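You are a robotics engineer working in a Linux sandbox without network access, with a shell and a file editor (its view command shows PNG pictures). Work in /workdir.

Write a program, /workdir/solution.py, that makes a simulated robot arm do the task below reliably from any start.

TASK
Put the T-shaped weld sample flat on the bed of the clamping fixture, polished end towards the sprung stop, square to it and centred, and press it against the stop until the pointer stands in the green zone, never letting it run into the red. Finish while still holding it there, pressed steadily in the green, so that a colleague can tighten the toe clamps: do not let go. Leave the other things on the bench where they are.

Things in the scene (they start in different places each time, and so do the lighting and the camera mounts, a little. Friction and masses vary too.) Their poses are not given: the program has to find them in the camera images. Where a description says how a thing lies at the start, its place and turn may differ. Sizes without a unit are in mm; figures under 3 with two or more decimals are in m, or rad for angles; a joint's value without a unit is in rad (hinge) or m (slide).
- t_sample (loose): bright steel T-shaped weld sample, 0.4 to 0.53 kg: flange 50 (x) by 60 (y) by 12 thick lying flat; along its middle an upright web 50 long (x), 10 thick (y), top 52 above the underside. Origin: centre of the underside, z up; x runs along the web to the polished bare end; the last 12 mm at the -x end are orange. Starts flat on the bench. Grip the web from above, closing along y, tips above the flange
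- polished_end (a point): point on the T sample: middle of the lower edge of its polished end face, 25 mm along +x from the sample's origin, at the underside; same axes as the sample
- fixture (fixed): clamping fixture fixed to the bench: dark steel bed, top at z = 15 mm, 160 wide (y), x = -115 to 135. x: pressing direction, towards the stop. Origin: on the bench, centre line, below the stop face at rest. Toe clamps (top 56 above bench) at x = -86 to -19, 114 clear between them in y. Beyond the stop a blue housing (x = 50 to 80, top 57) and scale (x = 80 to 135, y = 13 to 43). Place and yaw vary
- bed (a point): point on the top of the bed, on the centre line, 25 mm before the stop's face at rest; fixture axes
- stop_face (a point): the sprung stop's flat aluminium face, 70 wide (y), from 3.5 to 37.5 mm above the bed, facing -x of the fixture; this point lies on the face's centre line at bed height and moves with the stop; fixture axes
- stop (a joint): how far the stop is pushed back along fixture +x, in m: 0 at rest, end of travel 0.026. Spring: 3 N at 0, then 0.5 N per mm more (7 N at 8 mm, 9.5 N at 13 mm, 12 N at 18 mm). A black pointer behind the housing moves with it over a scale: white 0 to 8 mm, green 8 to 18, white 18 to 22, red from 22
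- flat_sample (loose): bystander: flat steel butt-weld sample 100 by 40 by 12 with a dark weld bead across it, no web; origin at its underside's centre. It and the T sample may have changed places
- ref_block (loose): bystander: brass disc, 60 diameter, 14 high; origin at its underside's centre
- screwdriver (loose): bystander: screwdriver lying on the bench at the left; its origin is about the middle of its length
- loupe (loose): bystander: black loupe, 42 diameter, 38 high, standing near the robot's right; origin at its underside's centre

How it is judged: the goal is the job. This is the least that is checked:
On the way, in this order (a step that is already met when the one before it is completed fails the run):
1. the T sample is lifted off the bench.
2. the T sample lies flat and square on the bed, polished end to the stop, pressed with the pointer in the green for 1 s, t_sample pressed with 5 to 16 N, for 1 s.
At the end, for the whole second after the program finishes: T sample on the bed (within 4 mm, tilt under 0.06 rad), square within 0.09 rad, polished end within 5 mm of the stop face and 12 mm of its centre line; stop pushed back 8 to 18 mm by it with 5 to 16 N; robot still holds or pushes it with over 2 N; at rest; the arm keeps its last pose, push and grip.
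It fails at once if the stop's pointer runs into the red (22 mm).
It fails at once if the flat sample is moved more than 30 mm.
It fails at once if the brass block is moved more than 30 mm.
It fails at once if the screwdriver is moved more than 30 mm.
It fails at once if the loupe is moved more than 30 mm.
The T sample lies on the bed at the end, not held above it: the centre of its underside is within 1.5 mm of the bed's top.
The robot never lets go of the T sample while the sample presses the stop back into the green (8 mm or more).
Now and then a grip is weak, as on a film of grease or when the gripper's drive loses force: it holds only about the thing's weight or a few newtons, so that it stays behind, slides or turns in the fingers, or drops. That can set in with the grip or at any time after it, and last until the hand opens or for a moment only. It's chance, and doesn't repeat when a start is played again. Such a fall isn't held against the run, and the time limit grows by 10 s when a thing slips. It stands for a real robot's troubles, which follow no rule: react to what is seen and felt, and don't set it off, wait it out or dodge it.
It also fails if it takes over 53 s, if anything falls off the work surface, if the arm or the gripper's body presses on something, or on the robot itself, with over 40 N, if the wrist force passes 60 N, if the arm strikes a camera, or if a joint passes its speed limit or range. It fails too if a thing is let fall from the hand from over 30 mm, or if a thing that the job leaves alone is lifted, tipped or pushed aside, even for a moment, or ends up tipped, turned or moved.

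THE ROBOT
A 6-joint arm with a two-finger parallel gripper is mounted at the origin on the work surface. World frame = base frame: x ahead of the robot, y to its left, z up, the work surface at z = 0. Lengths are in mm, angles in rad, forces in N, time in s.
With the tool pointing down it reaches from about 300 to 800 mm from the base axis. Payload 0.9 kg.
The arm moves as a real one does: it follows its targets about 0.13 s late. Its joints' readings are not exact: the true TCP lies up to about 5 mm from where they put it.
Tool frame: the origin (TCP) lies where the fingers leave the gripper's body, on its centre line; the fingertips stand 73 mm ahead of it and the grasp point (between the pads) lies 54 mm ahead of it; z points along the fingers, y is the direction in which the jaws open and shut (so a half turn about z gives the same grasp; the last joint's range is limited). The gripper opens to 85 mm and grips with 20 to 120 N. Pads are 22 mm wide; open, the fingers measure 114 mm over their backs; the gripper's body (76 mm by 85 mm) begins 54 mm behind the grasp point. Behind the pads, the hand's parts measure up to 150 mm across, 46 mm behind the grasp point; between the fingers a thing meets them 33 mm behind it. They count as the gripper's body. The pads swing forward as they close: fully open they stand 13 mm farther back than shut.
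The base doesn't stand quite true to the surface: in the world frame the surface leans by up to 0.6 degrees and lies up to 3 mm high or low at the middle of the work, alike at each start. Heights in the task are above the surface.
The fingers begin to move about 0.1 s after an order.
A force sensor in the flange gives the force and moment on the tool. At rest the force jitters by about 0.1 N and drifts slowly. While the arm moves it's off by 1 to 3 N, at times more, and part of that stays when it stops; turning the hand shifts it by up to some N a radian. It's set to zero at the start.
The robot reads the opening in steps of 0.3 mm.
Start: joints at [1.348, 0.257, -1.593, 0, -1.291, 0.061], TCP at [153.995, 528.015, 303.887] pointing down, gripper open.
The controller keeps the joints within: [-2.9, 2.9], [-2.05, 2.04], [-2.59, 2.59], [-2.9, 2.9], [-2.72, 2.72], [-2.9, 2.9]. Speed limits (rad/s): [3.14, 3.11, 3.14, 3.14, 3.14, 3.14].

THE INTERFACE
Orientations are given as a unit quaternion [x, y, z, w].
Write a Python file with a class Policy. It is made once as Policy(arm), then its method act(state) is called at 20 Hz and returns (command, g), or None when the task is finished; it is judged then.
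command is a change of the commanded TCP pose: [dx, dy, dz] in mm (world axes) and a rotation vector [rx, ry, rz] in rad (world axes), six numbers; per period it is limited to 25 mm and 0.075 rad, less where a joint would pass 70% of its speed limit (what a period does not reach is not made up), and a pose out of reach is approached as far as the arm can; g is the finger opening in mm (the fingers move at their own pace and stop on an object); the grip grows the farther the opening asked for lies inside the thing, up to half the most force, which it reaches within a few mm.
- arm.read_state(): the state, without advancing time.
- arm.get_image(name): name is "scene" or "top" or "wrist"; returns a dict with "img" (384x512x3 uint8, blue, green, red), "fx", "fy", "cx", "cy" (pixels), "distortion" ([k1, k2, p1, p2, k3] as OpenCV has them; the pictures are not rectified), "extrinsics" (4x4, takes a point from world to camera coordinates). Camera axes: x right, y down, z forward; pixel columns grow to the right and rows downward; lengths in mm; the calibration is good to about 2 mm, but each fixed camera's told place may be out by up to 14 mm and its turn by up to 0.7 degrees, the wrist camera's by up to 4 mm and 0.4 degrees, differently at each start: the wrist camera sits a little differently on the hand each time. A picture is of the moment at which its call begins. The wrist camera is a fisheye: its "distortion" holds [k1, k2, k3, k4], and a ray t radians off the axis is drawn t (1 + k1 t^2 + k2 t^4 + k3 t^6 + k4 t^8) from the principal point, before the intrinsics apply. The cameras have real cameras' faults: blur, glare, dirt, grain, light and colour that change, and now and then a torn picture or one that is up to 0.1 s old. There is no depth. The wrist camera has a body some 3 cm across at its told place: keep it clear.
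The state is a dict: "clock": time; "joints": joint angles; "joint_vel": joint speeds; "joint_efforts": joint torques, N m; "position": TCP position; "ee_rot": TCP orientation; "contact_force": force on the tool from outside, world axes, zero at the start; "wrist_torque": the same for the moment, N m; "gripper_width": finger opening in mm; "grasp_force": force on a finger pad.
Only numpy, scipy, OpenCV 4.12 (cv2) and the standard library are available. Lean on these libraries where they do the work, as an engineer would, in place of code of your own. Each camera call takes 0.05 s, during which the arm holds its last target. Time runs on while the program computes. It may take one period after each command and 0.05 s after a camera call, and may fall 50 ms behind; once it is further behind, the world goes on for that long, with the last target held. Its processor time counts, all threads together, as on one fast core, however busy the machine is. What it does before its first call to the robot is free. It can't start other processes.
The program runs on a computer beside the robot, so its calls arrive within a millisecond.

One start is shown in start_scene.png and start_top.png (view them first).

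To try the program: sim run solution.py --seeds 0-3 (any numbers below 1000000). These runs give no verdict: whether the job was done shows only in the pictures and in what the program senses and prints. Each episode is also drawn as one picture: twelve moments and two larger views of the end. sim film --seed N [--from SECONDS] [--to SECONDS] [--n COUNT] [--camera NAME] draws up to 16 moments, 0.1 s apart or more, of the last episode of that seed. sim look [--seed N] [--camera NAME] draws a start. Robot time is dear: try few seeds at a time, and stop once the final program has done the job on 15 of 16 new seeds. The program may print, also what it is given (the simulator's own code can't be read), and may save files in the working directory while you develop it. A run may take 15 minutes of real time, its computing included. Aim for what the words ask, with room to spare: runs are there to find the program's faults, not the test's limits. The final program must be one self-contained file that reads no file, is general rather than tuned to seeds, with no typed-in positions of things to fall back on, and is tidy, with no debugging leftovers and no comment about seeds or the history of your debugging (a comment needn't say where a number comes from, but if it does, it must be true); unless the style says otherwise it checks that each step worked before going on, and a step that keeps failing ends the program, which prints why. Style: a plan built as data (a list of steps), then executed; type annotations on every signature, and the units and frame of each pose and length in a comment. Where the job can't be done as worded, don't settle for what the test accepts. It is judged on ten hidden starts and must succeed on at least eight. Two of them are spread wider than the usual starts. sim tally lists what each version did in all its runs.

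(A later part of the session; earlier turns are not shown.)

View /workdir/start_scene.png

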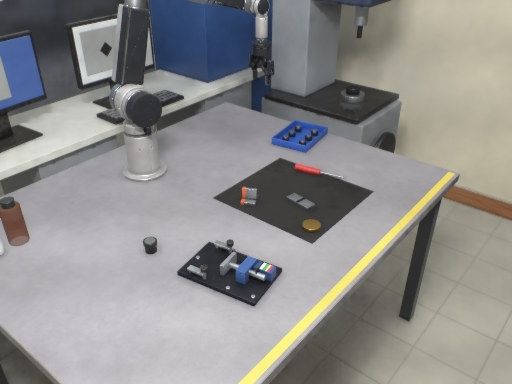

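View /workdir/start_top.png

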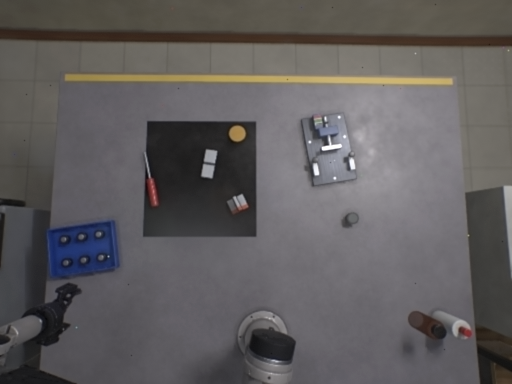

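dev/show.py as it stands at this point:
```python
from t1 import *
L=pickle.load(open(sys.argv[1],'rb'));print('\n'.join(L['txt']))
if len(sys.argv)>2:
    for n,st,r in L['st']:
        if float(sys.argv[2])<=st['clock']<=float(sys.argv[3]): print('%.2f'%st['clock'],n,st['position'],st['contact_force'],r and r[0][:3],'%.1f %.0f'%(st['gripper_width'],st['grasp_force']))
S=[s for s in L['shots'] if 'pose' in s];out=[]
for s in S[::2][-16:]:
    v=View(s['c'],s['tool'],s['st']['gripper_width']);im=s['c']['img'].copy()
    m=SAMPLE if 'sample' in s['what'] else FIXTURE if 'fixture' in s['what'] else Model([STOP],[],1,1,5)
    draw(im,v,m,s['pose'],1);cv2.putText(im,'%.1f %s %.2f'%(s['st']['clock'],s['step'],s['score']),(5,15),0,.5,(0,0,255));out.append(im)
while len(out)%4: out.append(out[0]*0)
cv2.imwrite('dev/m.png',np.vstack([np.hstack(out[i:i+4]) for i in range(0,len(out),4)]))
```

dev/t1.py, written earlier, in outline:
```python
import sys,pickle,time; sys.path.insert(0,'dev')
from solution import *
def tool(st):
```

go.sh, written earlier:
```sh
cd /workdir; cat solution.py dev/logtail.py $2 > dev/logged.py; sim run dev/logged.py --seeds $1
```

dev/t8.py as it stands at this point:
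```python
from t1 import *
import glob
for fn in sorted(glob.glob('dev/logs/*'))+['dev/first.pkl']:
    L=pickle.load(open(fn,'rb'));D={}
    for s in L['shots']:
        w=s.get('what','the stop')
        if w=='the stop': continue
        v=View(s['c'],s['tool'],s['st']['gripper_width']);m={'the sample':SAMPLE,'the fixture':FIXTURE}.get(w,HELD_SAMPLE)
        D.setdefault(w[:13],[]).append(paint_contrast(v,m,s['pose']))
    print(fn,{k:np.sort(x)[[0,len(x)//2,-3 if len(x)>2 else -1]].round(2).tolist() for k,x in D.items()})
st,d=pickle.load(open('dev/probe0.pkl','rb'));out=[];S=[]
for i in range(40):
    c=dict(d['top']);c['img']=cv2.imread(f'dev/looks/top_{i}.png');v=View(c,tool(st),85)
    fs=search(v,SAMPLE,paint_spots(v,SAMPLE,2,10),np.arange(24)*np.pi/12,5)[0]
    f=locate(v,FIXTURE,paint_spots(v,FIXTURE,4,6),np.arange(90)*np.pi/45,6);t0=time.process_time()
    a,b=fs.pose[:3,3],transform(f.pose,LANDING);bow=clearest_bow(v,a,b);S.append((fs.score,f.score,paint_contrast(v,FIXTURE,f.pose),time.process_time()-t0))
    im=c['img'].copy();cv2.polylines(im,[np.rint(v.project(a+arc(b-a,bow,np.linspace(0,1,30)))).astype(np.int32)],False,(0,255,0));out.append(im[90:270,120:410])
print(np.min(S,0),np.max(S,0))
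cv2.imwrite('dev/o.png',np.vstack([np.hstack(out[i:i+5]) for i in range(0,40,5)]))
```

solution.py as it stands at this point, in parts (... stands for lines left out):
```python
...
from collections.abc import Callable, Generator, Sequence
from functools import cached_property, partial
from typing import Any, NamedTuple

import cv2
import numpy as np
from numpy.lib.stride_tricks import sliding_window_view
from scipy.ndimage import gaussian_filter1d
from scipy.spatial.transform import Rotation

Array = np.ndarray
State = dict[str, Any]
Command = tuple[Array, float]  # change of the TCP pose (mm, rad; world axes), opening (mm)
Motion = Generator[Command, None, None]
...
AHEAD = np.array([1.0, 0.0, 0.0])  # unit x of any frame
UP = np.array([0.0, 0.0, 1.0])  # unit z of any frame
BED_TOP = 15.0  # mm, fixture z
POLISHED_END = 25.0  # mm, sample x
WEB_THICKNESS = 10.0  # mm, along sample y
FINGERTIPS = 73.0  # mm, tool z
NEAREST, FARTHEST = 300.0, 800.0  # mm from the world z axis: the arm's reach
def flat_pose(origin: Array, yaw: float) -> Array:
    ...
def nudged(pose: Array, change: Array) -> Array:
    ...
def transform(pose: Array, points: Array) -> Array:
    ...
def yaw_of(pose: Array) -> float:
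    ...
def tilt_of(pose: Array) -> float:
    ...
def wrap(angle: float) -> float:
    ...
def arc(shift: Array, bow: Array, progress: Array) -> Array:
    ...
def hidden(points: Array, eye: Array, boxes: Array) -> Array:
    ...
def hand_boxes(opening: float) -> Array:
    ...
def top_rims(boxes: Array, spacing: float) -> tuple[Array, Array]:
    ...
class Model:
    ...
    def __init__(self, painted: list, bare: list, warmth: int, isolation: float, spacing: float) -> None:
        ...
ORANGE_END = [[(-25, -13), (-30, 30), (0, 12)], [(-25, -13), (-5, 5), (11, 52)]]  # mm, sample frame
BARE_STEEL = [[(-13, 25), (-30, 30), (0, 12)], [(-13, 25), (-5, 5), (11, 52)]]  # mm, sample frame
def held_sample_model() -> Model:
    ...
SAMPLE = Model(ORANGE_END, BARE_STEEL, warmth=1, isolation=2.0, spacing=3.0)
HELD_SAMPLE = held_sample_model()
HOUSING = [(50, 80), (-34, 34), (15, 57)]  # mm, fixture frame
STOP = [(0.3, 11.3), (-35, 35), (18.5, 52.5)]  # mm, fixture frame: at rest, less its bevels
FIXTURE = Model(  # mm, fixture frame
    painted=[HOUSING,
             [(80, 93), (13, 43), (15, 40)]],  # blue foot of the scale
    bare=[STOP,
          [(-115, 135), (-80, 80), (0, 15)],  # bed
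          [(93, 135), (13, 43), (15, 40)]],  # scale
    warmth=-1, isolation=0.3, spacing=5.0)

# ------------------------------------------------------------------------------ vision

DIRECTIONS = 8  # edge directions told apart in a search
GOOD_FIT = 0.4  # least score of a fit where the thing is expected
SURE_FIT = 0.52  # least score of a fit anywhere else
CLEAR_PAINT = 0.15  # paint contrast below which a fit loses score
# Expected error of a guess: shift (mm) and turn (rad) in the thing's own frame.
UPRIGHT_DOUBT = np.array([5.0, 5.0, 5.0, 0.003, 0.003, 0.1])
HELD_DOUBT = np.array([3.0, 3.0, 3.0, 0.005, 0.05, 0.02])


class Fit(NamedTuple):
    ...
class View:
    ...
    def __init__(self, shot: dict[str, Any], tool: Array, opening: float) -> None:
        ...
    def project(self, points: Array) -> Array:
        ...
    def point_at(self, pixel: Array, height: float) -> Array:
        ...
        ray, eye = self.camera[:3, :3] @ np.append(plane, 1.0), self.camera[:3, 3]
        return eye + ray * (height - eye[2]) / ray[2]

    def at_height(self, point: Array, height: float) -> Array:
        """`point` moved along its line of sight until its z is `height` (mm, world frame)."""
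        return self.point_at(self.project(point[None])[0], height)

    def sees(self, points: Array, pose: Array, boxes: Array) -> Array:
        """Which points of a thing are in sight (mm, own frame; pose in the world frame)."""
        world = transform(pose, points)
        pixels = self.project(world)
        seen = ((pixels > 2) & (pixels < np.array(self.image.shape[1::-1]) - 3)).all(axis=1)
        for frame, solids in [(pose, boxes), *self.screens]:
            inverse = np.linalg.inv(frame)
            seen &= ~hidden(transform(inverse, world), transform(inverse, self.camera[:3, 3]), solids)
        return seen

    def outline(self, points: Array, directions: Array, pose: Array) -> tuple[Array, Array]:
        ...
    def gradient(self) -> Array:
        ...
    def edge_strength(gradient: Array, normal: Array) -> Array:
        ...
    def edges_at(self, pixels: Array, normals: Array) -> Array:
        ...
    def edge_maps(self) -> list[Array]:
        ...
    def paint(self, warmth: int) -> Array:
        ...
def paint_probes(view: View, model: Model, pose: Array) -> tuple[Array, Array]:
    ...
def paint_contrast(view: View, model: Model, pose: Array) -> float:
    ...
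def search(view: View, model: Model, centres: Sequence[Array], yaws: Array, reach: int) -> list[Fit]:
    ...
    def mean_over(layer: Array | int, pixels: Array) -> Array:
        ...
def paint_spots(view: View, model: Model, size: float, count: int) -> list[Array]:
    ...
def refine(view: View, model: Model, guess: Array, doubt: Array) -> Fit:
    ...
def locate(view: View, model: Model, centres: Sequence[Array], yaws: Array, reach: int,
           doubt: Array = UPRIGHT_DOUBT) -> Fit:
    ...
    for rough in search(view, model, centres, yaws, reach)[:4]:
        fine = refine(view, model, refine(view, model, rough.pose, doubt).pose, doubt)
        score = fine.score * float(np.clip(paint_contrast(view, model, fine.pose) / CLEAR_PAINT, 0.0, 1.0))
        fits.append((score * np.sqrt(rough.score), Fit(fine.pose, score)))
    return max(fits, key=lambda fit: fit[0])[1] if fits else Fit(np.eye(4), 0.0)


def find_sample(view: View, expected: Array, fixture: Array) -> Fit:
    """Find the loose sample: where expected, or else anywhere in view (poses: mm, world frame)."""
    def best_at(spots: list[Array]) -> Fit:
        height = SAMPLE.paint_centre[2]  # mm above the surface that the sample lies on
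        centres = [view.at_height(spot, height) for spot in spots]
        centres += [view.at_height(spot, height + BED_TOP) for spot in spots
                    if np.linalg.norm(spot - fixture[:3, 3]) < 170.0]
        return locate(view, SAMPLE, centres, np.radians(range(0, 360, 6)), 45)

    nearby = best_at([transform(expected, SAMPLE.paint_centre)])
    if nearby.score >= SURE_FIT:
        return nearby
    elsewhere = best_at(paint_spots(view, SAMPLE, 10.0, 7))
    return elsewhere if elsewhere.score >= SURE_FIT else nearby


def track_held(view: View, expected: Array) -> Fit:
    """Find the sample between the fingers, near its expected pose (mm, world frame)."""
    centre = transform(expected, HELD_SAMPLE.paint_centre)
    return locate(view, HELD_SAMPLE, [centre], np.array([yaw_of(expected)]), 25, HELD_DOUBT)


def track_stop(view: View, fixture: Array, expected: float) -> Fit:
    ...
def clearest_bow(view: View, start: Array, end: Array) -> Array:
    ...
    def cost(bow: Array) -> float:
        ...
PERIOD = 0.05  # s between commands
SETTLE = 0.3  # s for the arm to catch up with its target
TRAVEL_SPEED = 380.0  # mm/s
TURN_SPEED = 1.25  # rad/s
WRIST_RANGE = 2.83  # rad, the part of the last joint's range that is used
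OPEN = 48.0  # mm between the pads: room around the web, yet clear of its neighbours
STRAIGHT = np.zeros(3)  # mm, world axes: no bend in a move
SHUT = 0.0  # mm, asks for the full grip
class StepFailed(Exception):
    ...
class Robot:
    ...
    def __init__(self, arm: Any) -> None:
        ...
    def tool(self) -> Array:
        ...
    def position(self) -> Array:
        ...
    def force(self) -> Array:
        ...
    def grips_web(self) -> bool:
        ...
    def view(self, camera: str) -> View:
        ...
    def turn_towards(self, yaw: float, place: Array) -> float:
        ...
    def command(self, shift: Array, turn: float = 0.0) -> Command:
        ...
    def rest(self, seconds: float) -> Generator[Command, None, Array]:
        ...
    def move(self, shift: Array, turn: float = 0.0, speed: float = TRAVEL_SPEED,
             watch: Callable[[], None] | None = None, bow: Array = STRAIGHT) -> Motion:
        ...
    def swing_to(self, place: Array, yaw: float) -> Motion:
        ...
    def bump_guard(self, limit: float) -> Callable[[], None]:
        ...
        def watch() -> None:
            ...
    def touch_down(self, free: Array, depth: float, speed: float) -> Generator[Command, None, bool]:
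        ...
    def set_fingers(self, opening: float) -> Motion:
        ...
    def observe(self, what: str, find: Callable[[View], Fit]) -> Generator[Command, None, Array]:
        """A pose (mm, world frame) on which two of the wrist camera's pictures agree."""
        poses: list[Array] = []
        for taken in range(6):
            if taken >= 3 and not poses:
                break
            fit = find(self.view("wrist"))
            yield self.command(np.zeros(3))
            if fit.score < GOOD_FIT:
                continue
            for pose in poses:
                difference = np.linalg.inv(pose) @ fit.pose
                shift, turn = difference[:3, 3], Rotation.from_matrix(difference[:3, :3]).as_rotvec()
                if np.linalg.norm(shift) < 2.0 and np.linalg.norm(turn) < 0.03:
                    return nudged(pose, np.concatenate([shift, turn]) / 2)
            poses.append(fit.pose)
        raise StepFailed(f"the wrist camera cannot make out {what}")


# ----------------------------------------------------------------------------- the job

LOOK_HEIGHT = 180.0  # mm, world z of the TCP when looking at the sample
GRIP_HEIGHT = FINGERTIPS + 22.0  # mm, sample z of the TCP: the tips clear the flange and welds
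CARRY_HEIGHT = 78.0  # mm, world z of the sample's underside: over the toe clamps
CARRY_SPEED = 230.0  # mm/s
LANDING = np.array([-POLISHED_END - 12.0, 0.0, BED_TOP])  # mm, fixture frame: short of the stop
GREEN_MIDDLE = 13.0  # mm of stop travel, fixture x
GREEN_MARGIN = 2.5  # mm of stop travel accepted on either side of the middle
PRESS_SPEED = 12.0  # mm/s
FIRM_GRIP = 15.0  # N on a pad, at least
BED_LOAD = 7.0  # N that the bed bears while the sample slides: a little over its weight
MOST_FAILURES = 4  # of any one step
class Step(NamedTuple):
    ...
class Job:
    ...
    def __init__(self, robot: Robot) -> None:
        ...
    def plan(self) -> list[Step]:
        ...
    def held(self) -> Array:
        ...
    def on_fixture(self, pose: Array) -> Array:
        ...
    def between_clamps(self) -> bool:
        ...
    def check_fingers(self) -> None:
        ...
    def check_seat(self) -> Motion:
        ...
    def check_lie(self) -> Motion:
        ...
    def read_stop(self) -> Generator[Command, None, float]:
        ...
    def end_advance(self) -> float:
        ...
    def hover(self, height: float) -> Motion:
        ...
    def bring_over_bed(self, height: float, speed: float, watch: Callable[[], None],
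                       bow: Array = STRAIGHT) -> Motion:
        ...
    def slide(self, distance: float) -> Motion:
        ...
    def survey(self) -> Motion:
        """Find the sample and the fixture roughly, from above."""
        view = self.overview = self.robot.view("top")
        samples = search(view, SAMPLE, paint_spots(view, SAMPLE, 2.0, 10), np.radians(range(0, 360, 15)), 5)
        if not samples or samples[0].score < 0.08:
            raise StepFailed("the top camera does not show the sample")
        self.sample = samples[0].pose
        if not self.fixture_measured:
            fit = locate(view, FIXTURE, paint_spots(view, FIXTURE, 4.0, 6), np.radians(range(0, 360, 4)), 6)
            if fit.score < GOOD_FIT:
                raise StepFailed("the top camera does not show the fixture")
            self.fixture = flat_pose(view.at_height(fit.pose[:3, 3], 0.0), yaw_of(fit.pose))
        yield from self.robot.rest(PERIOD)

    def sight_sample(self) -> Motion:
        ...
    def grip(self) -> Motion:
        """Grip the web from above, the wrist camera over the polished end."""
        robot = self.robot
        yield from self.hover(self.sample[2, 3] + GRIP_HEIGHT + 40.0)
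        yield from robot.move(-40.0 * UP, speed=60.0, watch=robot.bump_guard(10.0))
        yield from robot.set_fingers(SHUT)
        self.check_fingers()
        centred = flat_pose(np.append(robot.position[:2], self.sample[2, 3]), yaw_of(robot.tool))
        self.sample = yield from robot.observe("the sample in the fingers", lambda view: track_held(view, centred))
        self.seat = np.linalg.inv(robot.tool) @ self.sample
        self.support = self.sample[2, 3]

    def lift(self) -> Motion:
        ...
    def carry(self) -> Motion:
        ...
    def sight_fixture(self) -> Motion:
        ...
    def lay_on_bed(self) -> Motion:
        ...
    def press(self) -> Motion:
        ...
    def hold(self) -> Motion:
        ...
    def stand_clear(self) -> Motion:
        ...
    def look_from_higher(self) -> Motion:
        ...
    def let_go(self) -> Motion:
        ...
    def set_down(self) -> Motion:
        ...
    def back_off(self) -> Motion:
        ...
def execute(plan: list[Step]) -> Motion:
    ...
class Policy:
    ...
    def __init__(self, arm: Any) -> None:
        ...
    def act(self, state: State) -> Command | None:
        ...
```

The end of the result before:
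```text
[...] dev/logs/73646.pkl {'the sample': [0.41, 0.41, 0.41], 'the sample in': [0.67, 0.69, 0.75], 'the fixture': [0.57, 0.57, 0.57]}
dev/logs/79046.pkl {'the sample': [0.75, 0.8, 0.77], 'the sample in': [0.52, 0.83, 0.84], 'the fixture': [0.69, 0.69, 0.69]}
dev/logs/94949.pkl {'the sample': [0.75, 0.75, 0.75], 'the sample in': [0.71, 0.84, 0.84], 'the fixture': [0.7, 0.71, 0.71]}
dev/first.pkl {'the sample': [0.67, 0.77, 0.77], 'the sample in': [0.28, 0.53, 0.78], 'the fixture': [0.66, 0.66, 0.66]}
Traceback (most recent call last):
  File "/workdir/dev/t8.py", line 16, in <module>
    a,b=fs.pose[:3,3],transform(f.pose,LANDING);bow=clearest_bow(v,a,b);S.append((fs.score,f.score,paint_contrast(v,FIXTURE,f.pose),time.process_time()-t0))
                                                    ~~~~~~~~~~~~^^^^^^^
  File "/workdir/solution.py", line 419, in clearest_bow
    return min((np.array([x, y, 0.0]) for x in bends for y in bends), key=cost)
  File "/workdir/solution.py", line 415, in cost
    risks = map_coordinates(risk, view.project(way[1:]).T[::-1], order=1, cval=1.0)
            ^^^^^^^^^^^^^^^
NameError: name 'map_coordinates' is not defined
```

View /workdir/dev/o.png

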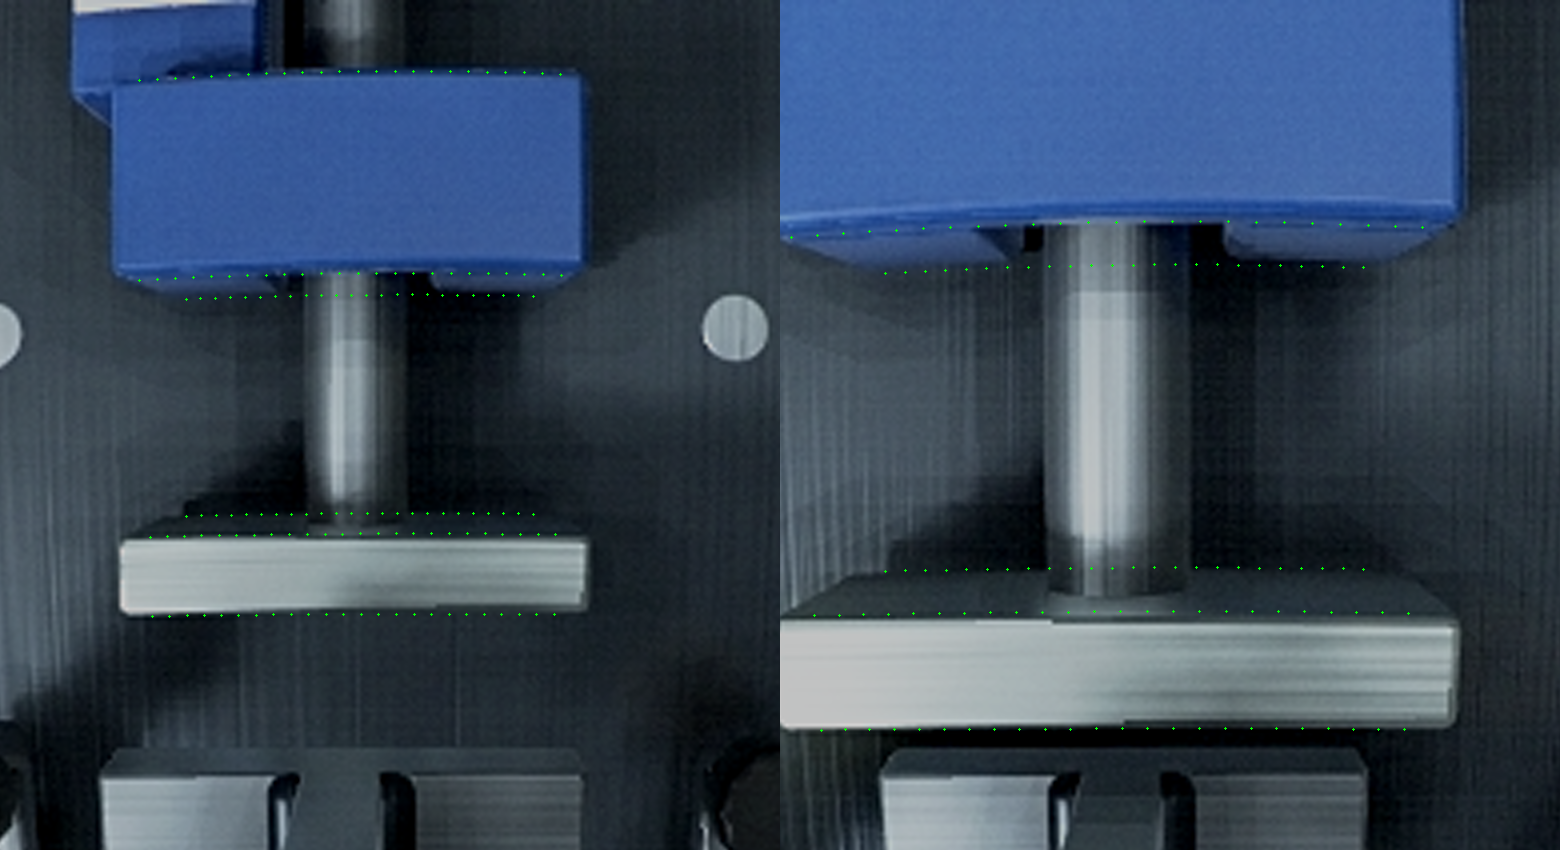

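```bash
cd /workdir; sed -i 's/import gaussian_filter1d$/import gaussian_filter1d, map_coordinates/; s/^CLEAR_PAINT = 0.15/CLEAR_PAINT = 0.18/' solution.py; python3 dev/t8.py | tail -1
```

View /workdir/dev/o.png

```text
[0.19 0.46 0.33 0.02] [0.4  0.7  0.65 0.02]
```

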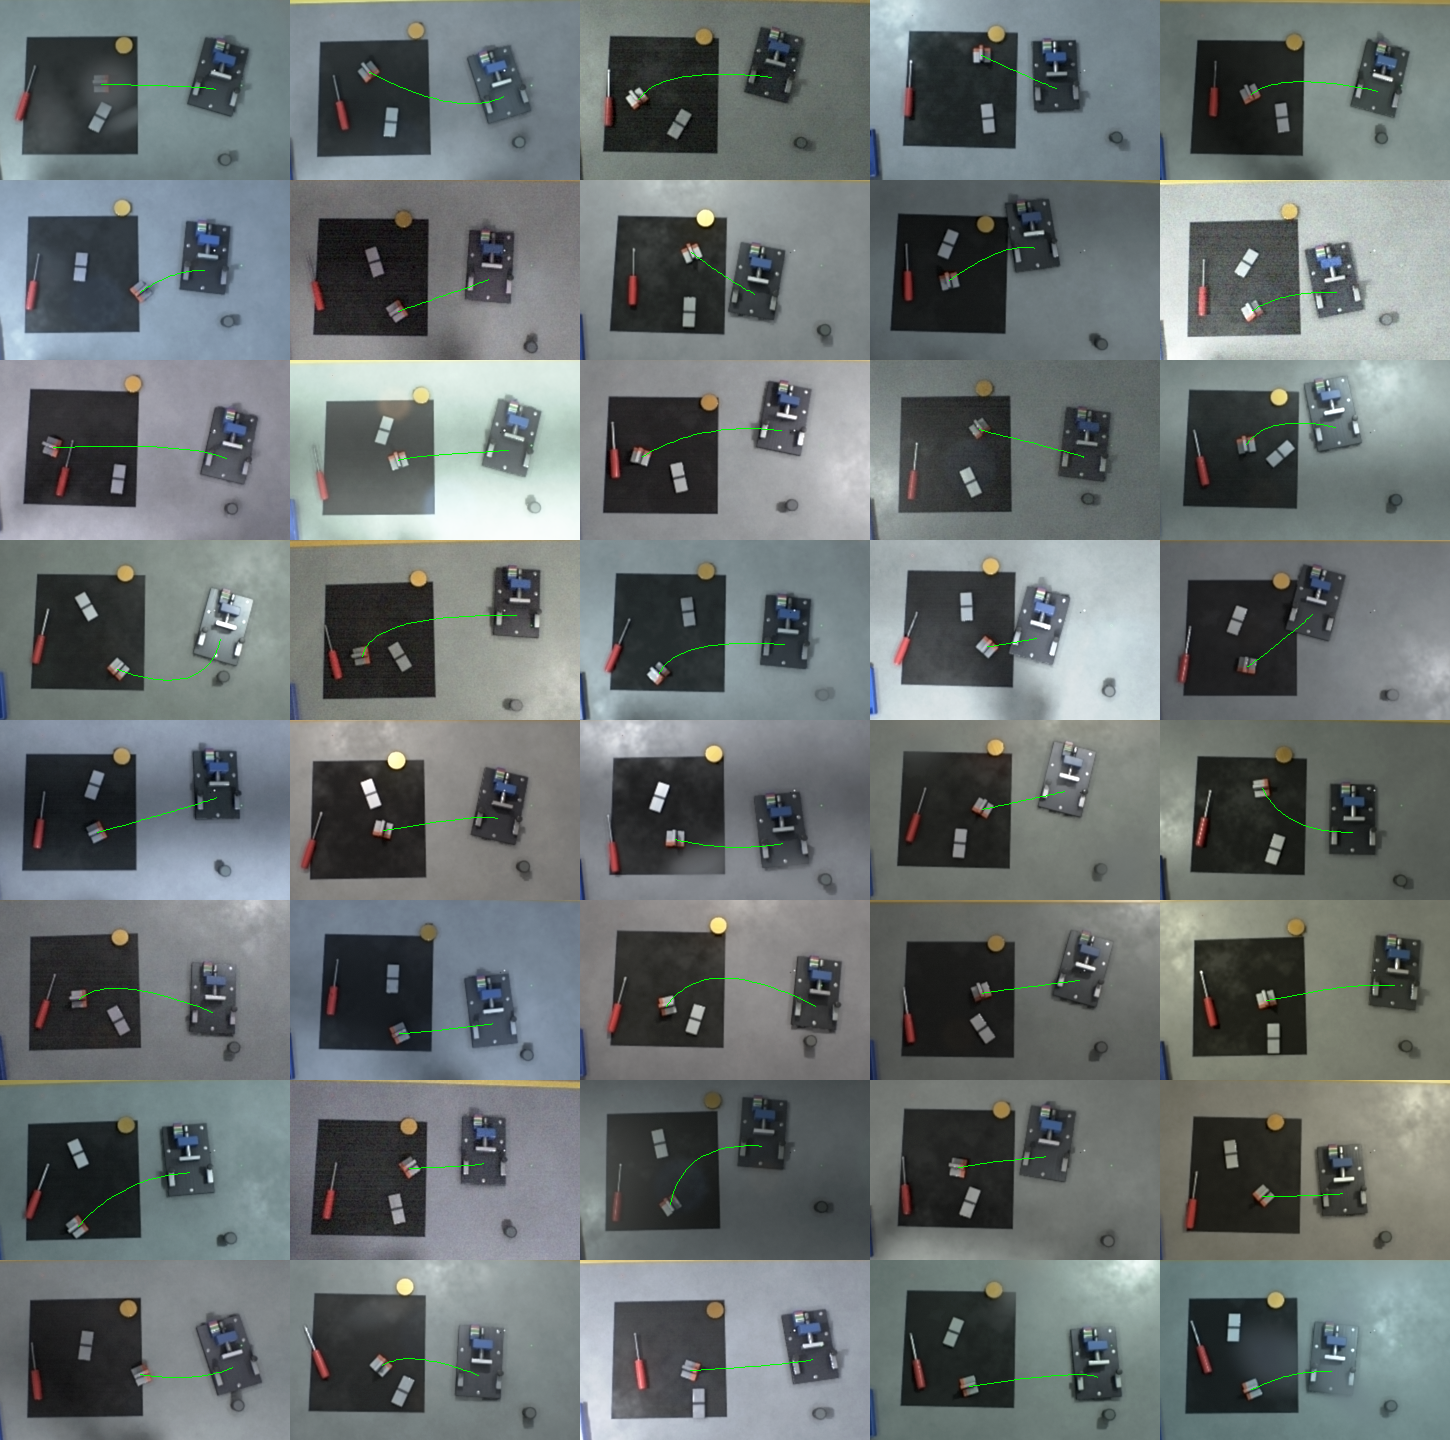

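```bash
cd /workdir; python3 - <<'E'
s=open('solution.py').read()
a='''            if fit.score < GOOD_FIT:
                raise StepFailed("the top'''
assert a in s
s=s.replace(a,a.replace("GOOD_FIT","0.28"))
open('solution.py','w').write(s)
E
cat > dev/inj2.py <<'E'

_act2=Policy.act
W={'t':None}
def act2(self,st):
    r=_act2(self,st)
    if r is None: return r
    if CUR['n']==INJ[0] and W['t'] is None: W['t']=st['clock']
    if W['t'] is not None and 0<=st['clock']-W['t']-INJ[1]<.25: return r[0],10.05
    return r
Policy.act=act2
E
(cat dev/inj2.py; echo "INJ=('carry',0.8)") > dev/i3.py; (cat dev/inj2.py; echo "INJ=('carry',1.2)") > dev/i4.py
bash dev/go.sh 16 dev/i3.py;bash dev/go.sh 20 dev/i4.py
```

```text
seed 16: stopped at 53.00 s: out of time (53.0 s, 11.65 s of it while the program computed)
  peaks (forces smoothed over 0.04 s; joint_speed as a share of its limit): {'wrist_N': 10.37, 'joint_speed': 0.51}
  printed:
    dev/logs/4367.pkl
    Step 'carry' failed: the web is not between the fingers.
       obs fail the sample [0.26, 0.24, 0.24]
       obs fail the sample [0.3, 0.32, 0.32]
    Step 'sight sample' failed: the wrist camera cannot make out the sample.
       obs fail the sample [0.33, 0.34, 0.33]
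       obs fail the sample [0.38, 0.36, 0.37]
    Step 'sight sample' failed: the wrist camera cannot make out the sample.
       obs fail the sample [0.35, 0.3, 0.28]
       obs fail the sample [0.34, 0.33, 0.31]
    Step 'sight sample' failed: the wrist camera cannot make out the sample.
       obs fail the sample in the fingers [0.0, 0.0, 0.0]
    Step 'grip' failed: the wrist camera cannot make out the sample in the fingers.
       obs fail the sample in the fingers [0.0, 0.0, 0.0]
    Step 'grip' failed: the wrist camera cannot make out the sample in the fingers.
seed 16 drawn, picture: /workdir/pics/film_13_16.png
1 run
seed 20: stopped at 53.00 s: out of time (53.0 s, 7.68 s of it while the program computed)
  peaks (forces smoothed over 0.04 s; joint_speed as a share of its limit): {'wrist_N': 41.79, 'joint_speed': 0.39}
  printed:
    dev/logs/75132.pkl
    Step 'carry' failed: the web is not between the fingers.
    Step 'grip' failed: the hand met something in its way.
    Step 'grip' failed: the hand met something in its way.
seed 20 drawn, picture: /workdir/pics/film_14_20.png
1 run
```

```bash
cd /workdir; python3 dev/show.py dev/logs/4367.pkl|cut -c1-150; cp dev/m.png dev/n.png; python3 dev/show.py dev/logs/75132.pkl|cut -c1-150; python3 -c "
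import cv2
for f in 'mn': cv2.imwrite(f'dev/{f}.png',cv2.resize(cv2.imread(f'dev/{f}.png'),None,fx=.7,fy=.7,interpolation=cv2.INTER_AREA))"; cp $(sim film --seed 16 --from 9.6 --to 10.7 --n 12 --camera wrist | grep -o '/workdir.*png') dev/o.png
```

View /workdir/dev/n.png

View /workdir/dev/m.png

View /workdir/dev/o.png

```text
3.05 sight sample: the sample [0.83, 0.84] [10.46 -6.96 -3.08] mrad [ -0.   3. 172.] F [ 1.29  0.46 -0.32] w 48.0 g 0
6.00 grip: the sample in the fingers [0.73, 0.73] [-1.45 -0.04 -2.62] mrad [-10.  -6.   0.] F [ 0.04  0.03 10.31] w 8.9 g 61
7.05 lift: the sample in its seat [0.8, 0.72] [-0.11  0.65 -0.35] mrad [ 3.  2. -3.] F [ 1.19 -0.36 -4.59] w 8.9 g 59
8.50 lift: the sample in its seat [0.76, 0.76] [-0.27  0.33 -0.82] mrad [ 4. -0. -5.] F [ 0.7   0.55 -5.07] w 8.9 g 59
41.31 sight sample: the sample [0.44, 0.42, 0.4] [-20.24   3.    -4.71] mrad [-0.  0. 64.] F [0.36 6.14 0.41] w 48.0 g 0
47.55 sight sample: the sample [0.42, 0.41] [-0.4   0.57 -2.04] mrad [ 0. -0. -1.] F [-0.12  5.69 -0.41] w 48.0 g 0
3.39 sight sample: the sample [0.83, 0.84] [ 7.44 -6.54 -1.51] mrad [  2.   3. -56.] F [-2.51 -1.52  1.13] w 48.0 g 0
6.34 grip: the sample in the fingers [0.78, 0.79] [-0.86 -0.38 -2.4 ] mrad [-2.  5.  0.] F [-3.45 -1.29 12.29] w 8.9 g 63
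7.39 lift: the sample in its seat [0.79, 0.78] [ 0.11  0.51 -0.34] mrad [ 2.  1. -2.] F [-3.09 -1.86 -4.93] w 8.9 g 60
8.84 lift: the sample in its seat [0.78, 0.78] [-0.17  0.31 -0.57] mrad [ 2. -1. -1.] F [-2.4  -1.78 -4.82] w 8.9 g 60
13.68 sight sample: the sample [0.72, 0.73] [  85.17 -230.45   -5.7 ] mrad [   0.    0. 2539.] F [ 1.94 -0.29  0.04] w 48.0 g 0
19.52 sight sample: the sample [0.44, 0.44, 0.52, 0.44] [ 17.56 -30.32   9.51] mrad [ -1.  -1. -66.] F [-2.95 -6.03  0.36] w 48.0 g 0
21.30 sight sample: the sample [0.47, 0.49] [-6.23  2.7  -9.93] mrad [  2.   1. -16.] F [-2.59 -6.49  0.4 ] w 48.0 g 0
26.28 sight sample: the sample [0.6, 0.63, 0.52, 0.53] [ 1.28 -0.27  3.73] mrad [  2.   2. -65.] F [-3.07 -6.01 -0.31] w 48.0 g 0
30.88 sight sample: the sample [0.62, 0.59] [130.54  24.89  33.51] mrad [ -0.   0. -14.] F [-2.65 -6.54  0.23] w 48.0 g 0
33.00 sight sample: the sample [0.68, 0.69] [  97.69 -191.46  -24.39] mrad [    0.     0. -2109.] F [-2.76 -5.79 -0.42] w 48.0 g 0
37.44 sight sample: the sample [0.78, 0.78] [ 0.57  0.24 -3.06] mrad [-1.  2. -5.] F [ 1.14  0.49 -0.05] w 48.0 g 0
40.39 grip: the sample in the fingers [0.76, 0.76] [-1.15 -0.7  -1.75] mrad [ -8. -23.   6.] F [-0.1   2.18  8.45] w 8.9 g 62
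41.44 lift: the sample in its seat [0.77, 0.78] [-1.7   0.59 -0.64] mrad [ 3. 35.  3.] F [ 0.78  0.58 -4.76] w 8.9 g 60
42.89 lift: the sample in its seat [0.77, 0.78] [-2.46  0.52 -1.33] mrad [10. 38. -8.] F [ 1.8   0.49 -4.96] w 8.9 g 60
44.98 sight fixture: the fixture [0.7, 0.69] [-3.4  10.24 -2.27] mrad [-1. -1.  5.] F [ 4.64 -1.54 -3.68] w 8.9 g 60
45.83 lay on bed: the sample in its seat [0.81, 0.81] [-0.95  0.07 -0.23] mrad [ 9. 23. -8.] F [ 5.47 -1.93 -4.96] w 8.9 g 60
47.63 lay on bed: the sample in its seat [0.74, 0.73] [0.18 0.33 0.26] mrad [11.  5. -6.] F [ 4.95 -2.21 -3.94] w 8.9 g 60
```

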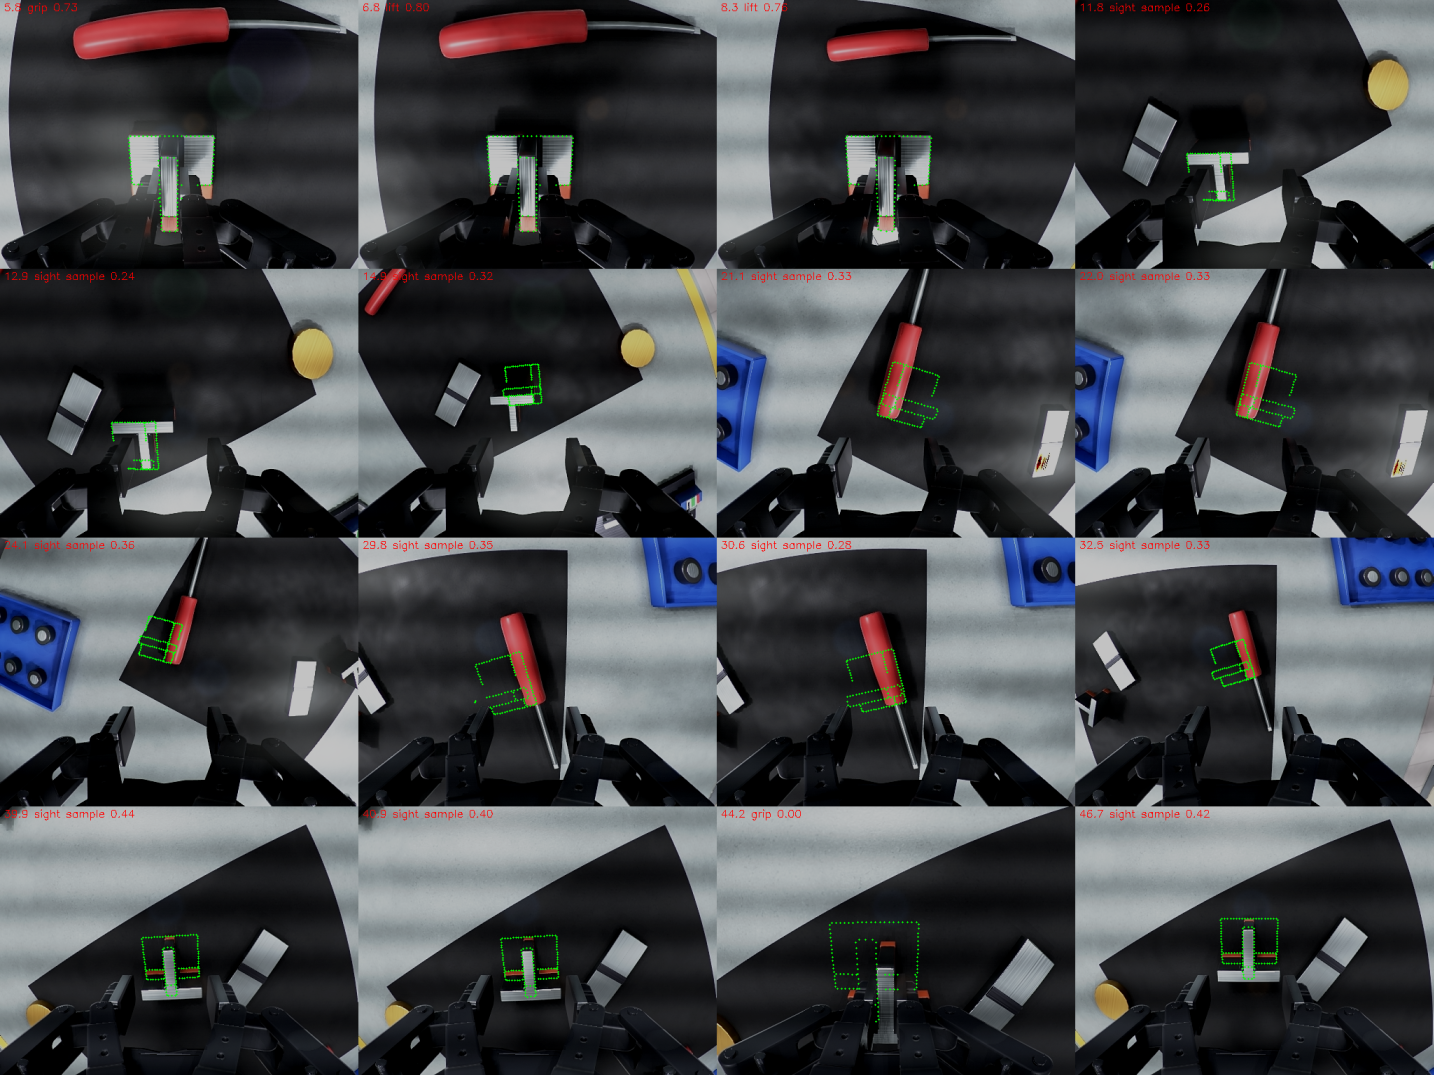

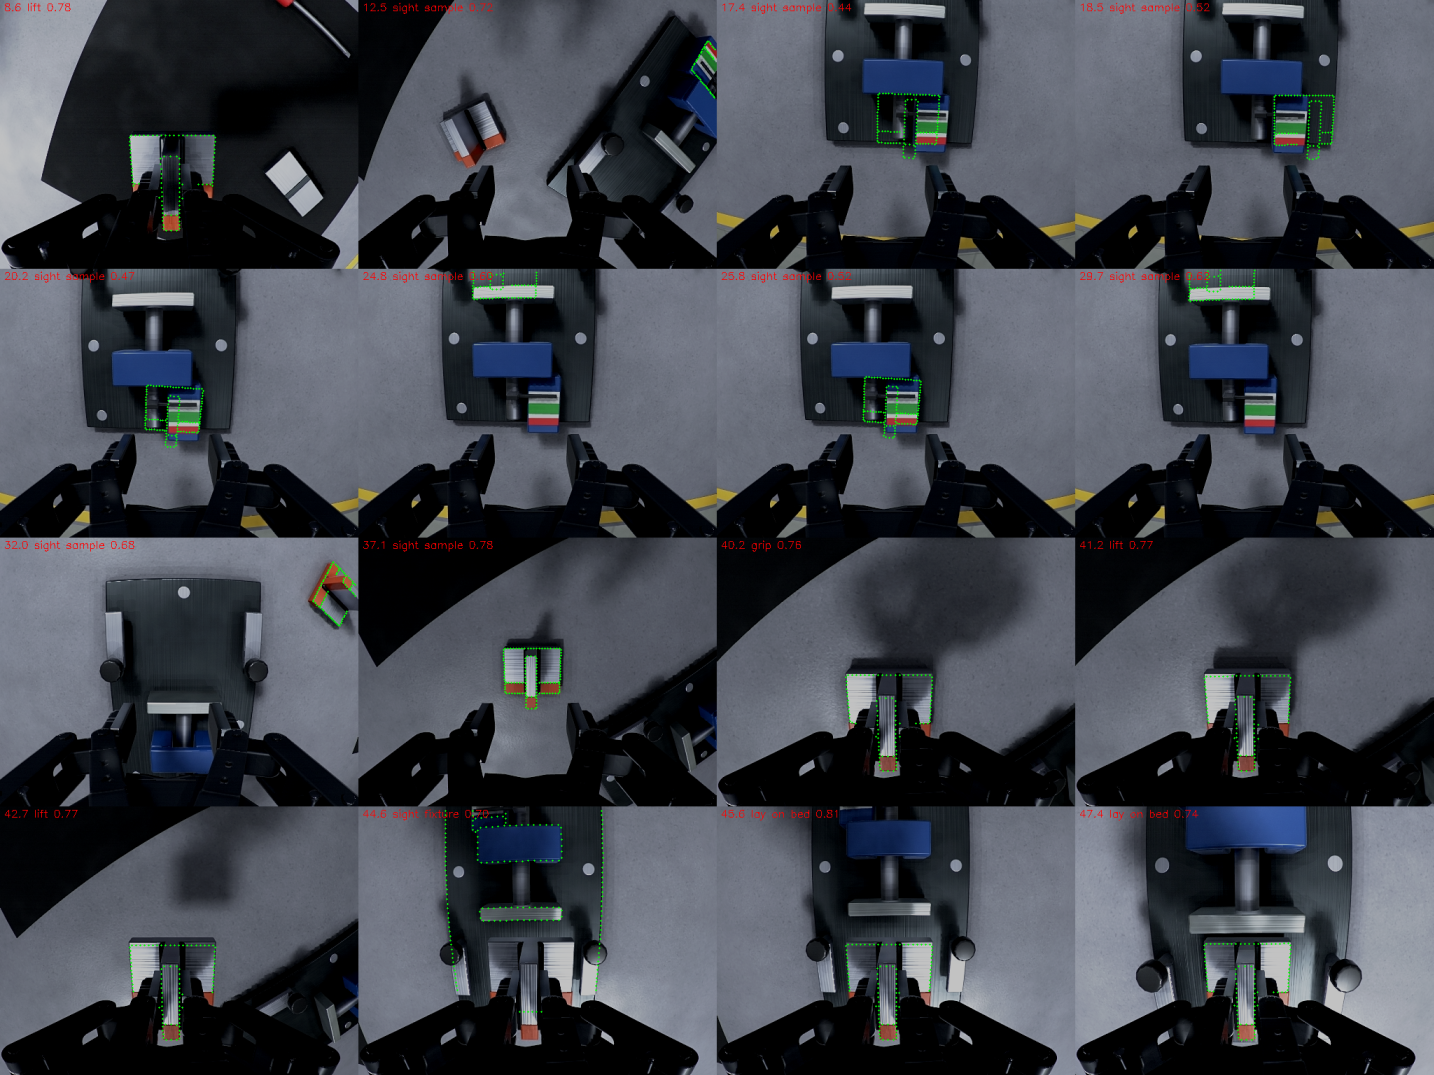

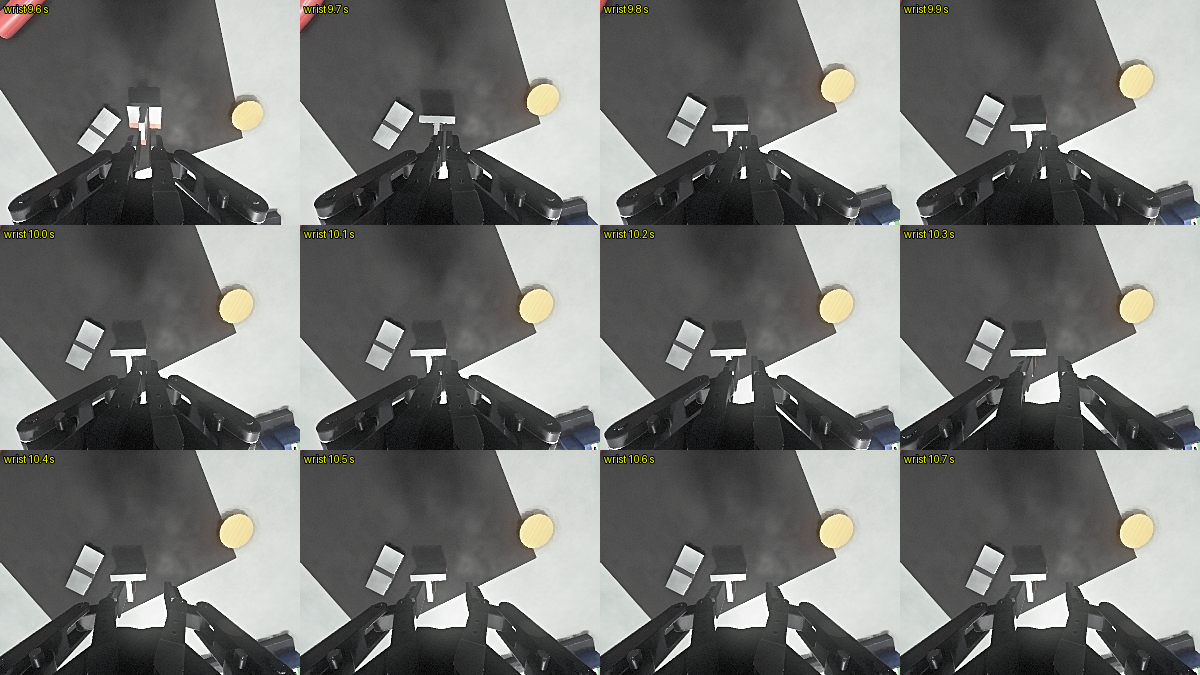

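```bash
cd /workdir; python3 - <<'E'
s=open('solution.py').read()
def rep(a,b):
    global s
    assert s.count(a)==1,(s.count(a),a); s=s.replace(a,b)
a=s.index("def find_sample"); b=s.index("def track_held")
s=s[:a]+'''def find_sample(view: View, expected: Array, fixture: Array) -> Fit:
    """Find the loose, upright sample, nearest to where it is expected (poses: mm, world frame)."""
    first = transform(expected, SAMPLE.paint_centre)  # mm, world frame
    others = sorted(paint_spots(view, SAMPLE, 10.0, 7), key=lambda spot: np.linalg.norm(spot - first))
    for spot in [first, *others]:
        surfaces = [0.0, BED_TOP] if np.linalg.norm(spot - fixture[:3, 3]) < 170.0 else [0.0]  # mm, world z
        centres = [view.at_height(spot, surface + SAMPLE.paint_centre[2]) for surface in surfaces]
        fit = locate(view, SAMPLE, centres, np.radians(range(0, 360, 6)), 45)
        whole = view.in_picture(transform(fit.pose, SAMPLE.rim)).mean() > 0.8
        if whole and fit.score >= SURE_FIT and paint_contrast(view, SAMPLE, fit.pose) >= SURE_PAINT:
            return fit
    return Fit(expected, 0.0)


'''+s[b:]
rep('''        pixels = self.project(world)
        seen = ((pixels > 2) & (pixels < np.array(self.image.shape[1::-1]) - 3)).all(axis=1)
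''','''        seen = self.in_picture(world)
''')
rep('''    def sees(self''','''    def in_picture(self, points: Array) -> Array:
        """Which points (mm, world frame) lie within the picture's borders."""
        pixels = self.project(points)
        return ((pixels > 2) & (pixels < np.array(self.image.shape[1::-1]) - 3)).all(axis=1)

    def sees(self''')
rep('''GOOD_FIT = 0.4  # least score of a fit where the thing is expected
SURE_FIT = 0.52  # least score of a fit anywhere else
''','''GOOD_FIT = 0.4  # least score of a fit that is believed
SURE_FIT, SURE_PAINT = 0.48, 0.25  # least score and paint contrast of a thing to be gripped
''')
rep("CARRY_SPEED = 230.0","CARRY_SPEED = 170.0")
rep("speed=60.0, watch=robot.bump_guard(10.0)","speed=40.0, watch=robot.bump_guard(8.0)")
open('solution.py','w').write(s)
E
cat > dev/t9.py <<'E'
from t1 import *
import glob
for fn in sorted(glob.glob('dev/logs/*'))+['dev/first.pkl']:
    L=pickle.load(open(fn,'rb'));o=[]
    for s in L['shots']:
        if s.get('what')!='the sample': continue
        v=View(s['c'],s['tool'],48);f=find_sample(v,s['sample'],s['fixture'])
        o.append('%.0f:%.2f/%.2f'%(s['st']['clock'],f.score,paint_contrast(v,SAMPLE,f.pose)) if f.score else '-')
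    print(fn,*o)
E
python3 dev/t9.py;  cp $(sim film --seed 16 --from 9.3 --to 9.8 --n 6 --camera wrist | grep -o '/workdir.*png') dev/o.png; python3 dev/show.py dev/logs/4367.pkl 9.25 9.8 | tail -12
```

View /workdir/dev/o.png

```text
dev/logs/1872.pkl 3:0.80/0.69 4:0.80/0.70
dev/logs/4367.pkl 3:0.83/0.69 3:0.84/0.73 - - - - - - - - - - - - - - - - - - - - - - -
dev/logs/63554.pkl 3:0.81/0.77 3:0.81/0.77 11:0.82/0.73 11:0.82/0.73 19:0.83/0.75 19:0.83/0.75
dev/logs/72719.pkl 3:0.83/0.77 3:0.83/0.77
dev/logs/73390.pkl 3:0.80/0.72 4:0.80/0.72
dev/logs/73646.pkl 3:0.63/0.41 4:0.62/0.41
dev/logs/75132.pkl 3:0.83/0.72 3:0.84/0.74 13:0.67/0.73 13:0.67/0.73 17:0.50/0.41 18:0.51/0.41 18:0.52/0.39 19:0.52/0.40 - 21:0.49/0.28 25:0.52/0.26 25:0.52/0.26 26:0.52/0.27 26:0.53/0.26 30:0.51/0.26 30:0.51/0.26 32:0.68/0.79 33:0.69/0.79 37:0.78/0.75 37:0.78/0.75
dev/logs/79046.pkl 3:0.85/0.75 3:0.83/0.77 24:0.81/0.80 25:0.80/0.80
dev/logs/94949.pkl 3:0.81/0.75 4:0.80/0.75
dev/first.pkl 3:0.79/0.67 4:0.79/0.67 19:0.83/0.77 20:0.83/0.77 28:0.81/0.76 29:0.82/0.77 36:0.81/0.76 37:0.82/0.76 45:0.82/0.77 45:0.82/0.77
9.25 carry [557.07 216.4  176.39] [-0.4  -1.03 -6.1 ] [  4.34 -10.5    0.  ] 8.9 59
9.30 carry [562.5  206.37 176.42] [-0.19  0.44 -4.54] [  3.95 -10.65   0.  ] 8.9 59
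9.35 carry [567.46 196.1  176.46] [-0.86  0.44 -3.15] [  3.63 -10.77   0.  ] 8.9 59
9.40 carry [571.98 185.65 176.5 ] [-0.73 -0.51 -5.85] [  3.34 -10.86   0.  ] 8.9 59
9.45 carry [576.16 175.08 176.61] [ 0.83  0.59 -0.79] [  3.08 -10.94   0.  ] 10.0 0
9.50 carry [580.26 164.46 177.11] [-1.31 -0.2  -0.31] [  2.84 -11.     0.  ] 10.0 0
9.55 carry [583.99 153.69 177.51] [0.54 1.06 1.26] [  2.62 -11.05   0.  ] 10.0 0
9.60 carry [587.26 142.8  177.7 ] [-0.11  0.43  0.73] [  2.42 -11.1    0.  ] 10.0 0
9.65 carry [590.2  131.78 177.73] [-0.32 -0.17 -0.82] [  2.24 -11.14   0.  ] 10.0 0
9.70 R:carry [592.91 120.74 177.74] [-2.45  0.67 -0.27] [0. 0. 0.] 4.2 0
9.75 R:carry [595.39 109.72 177.73] [-0.39 -1.22 -0.51] [0. 0. 0.] 0.3 0
9.80 R:carry [597.2  100.8  177.65] [-0.09 -1.66 -0.11] [0. 0. 0.] 0.0 0
```

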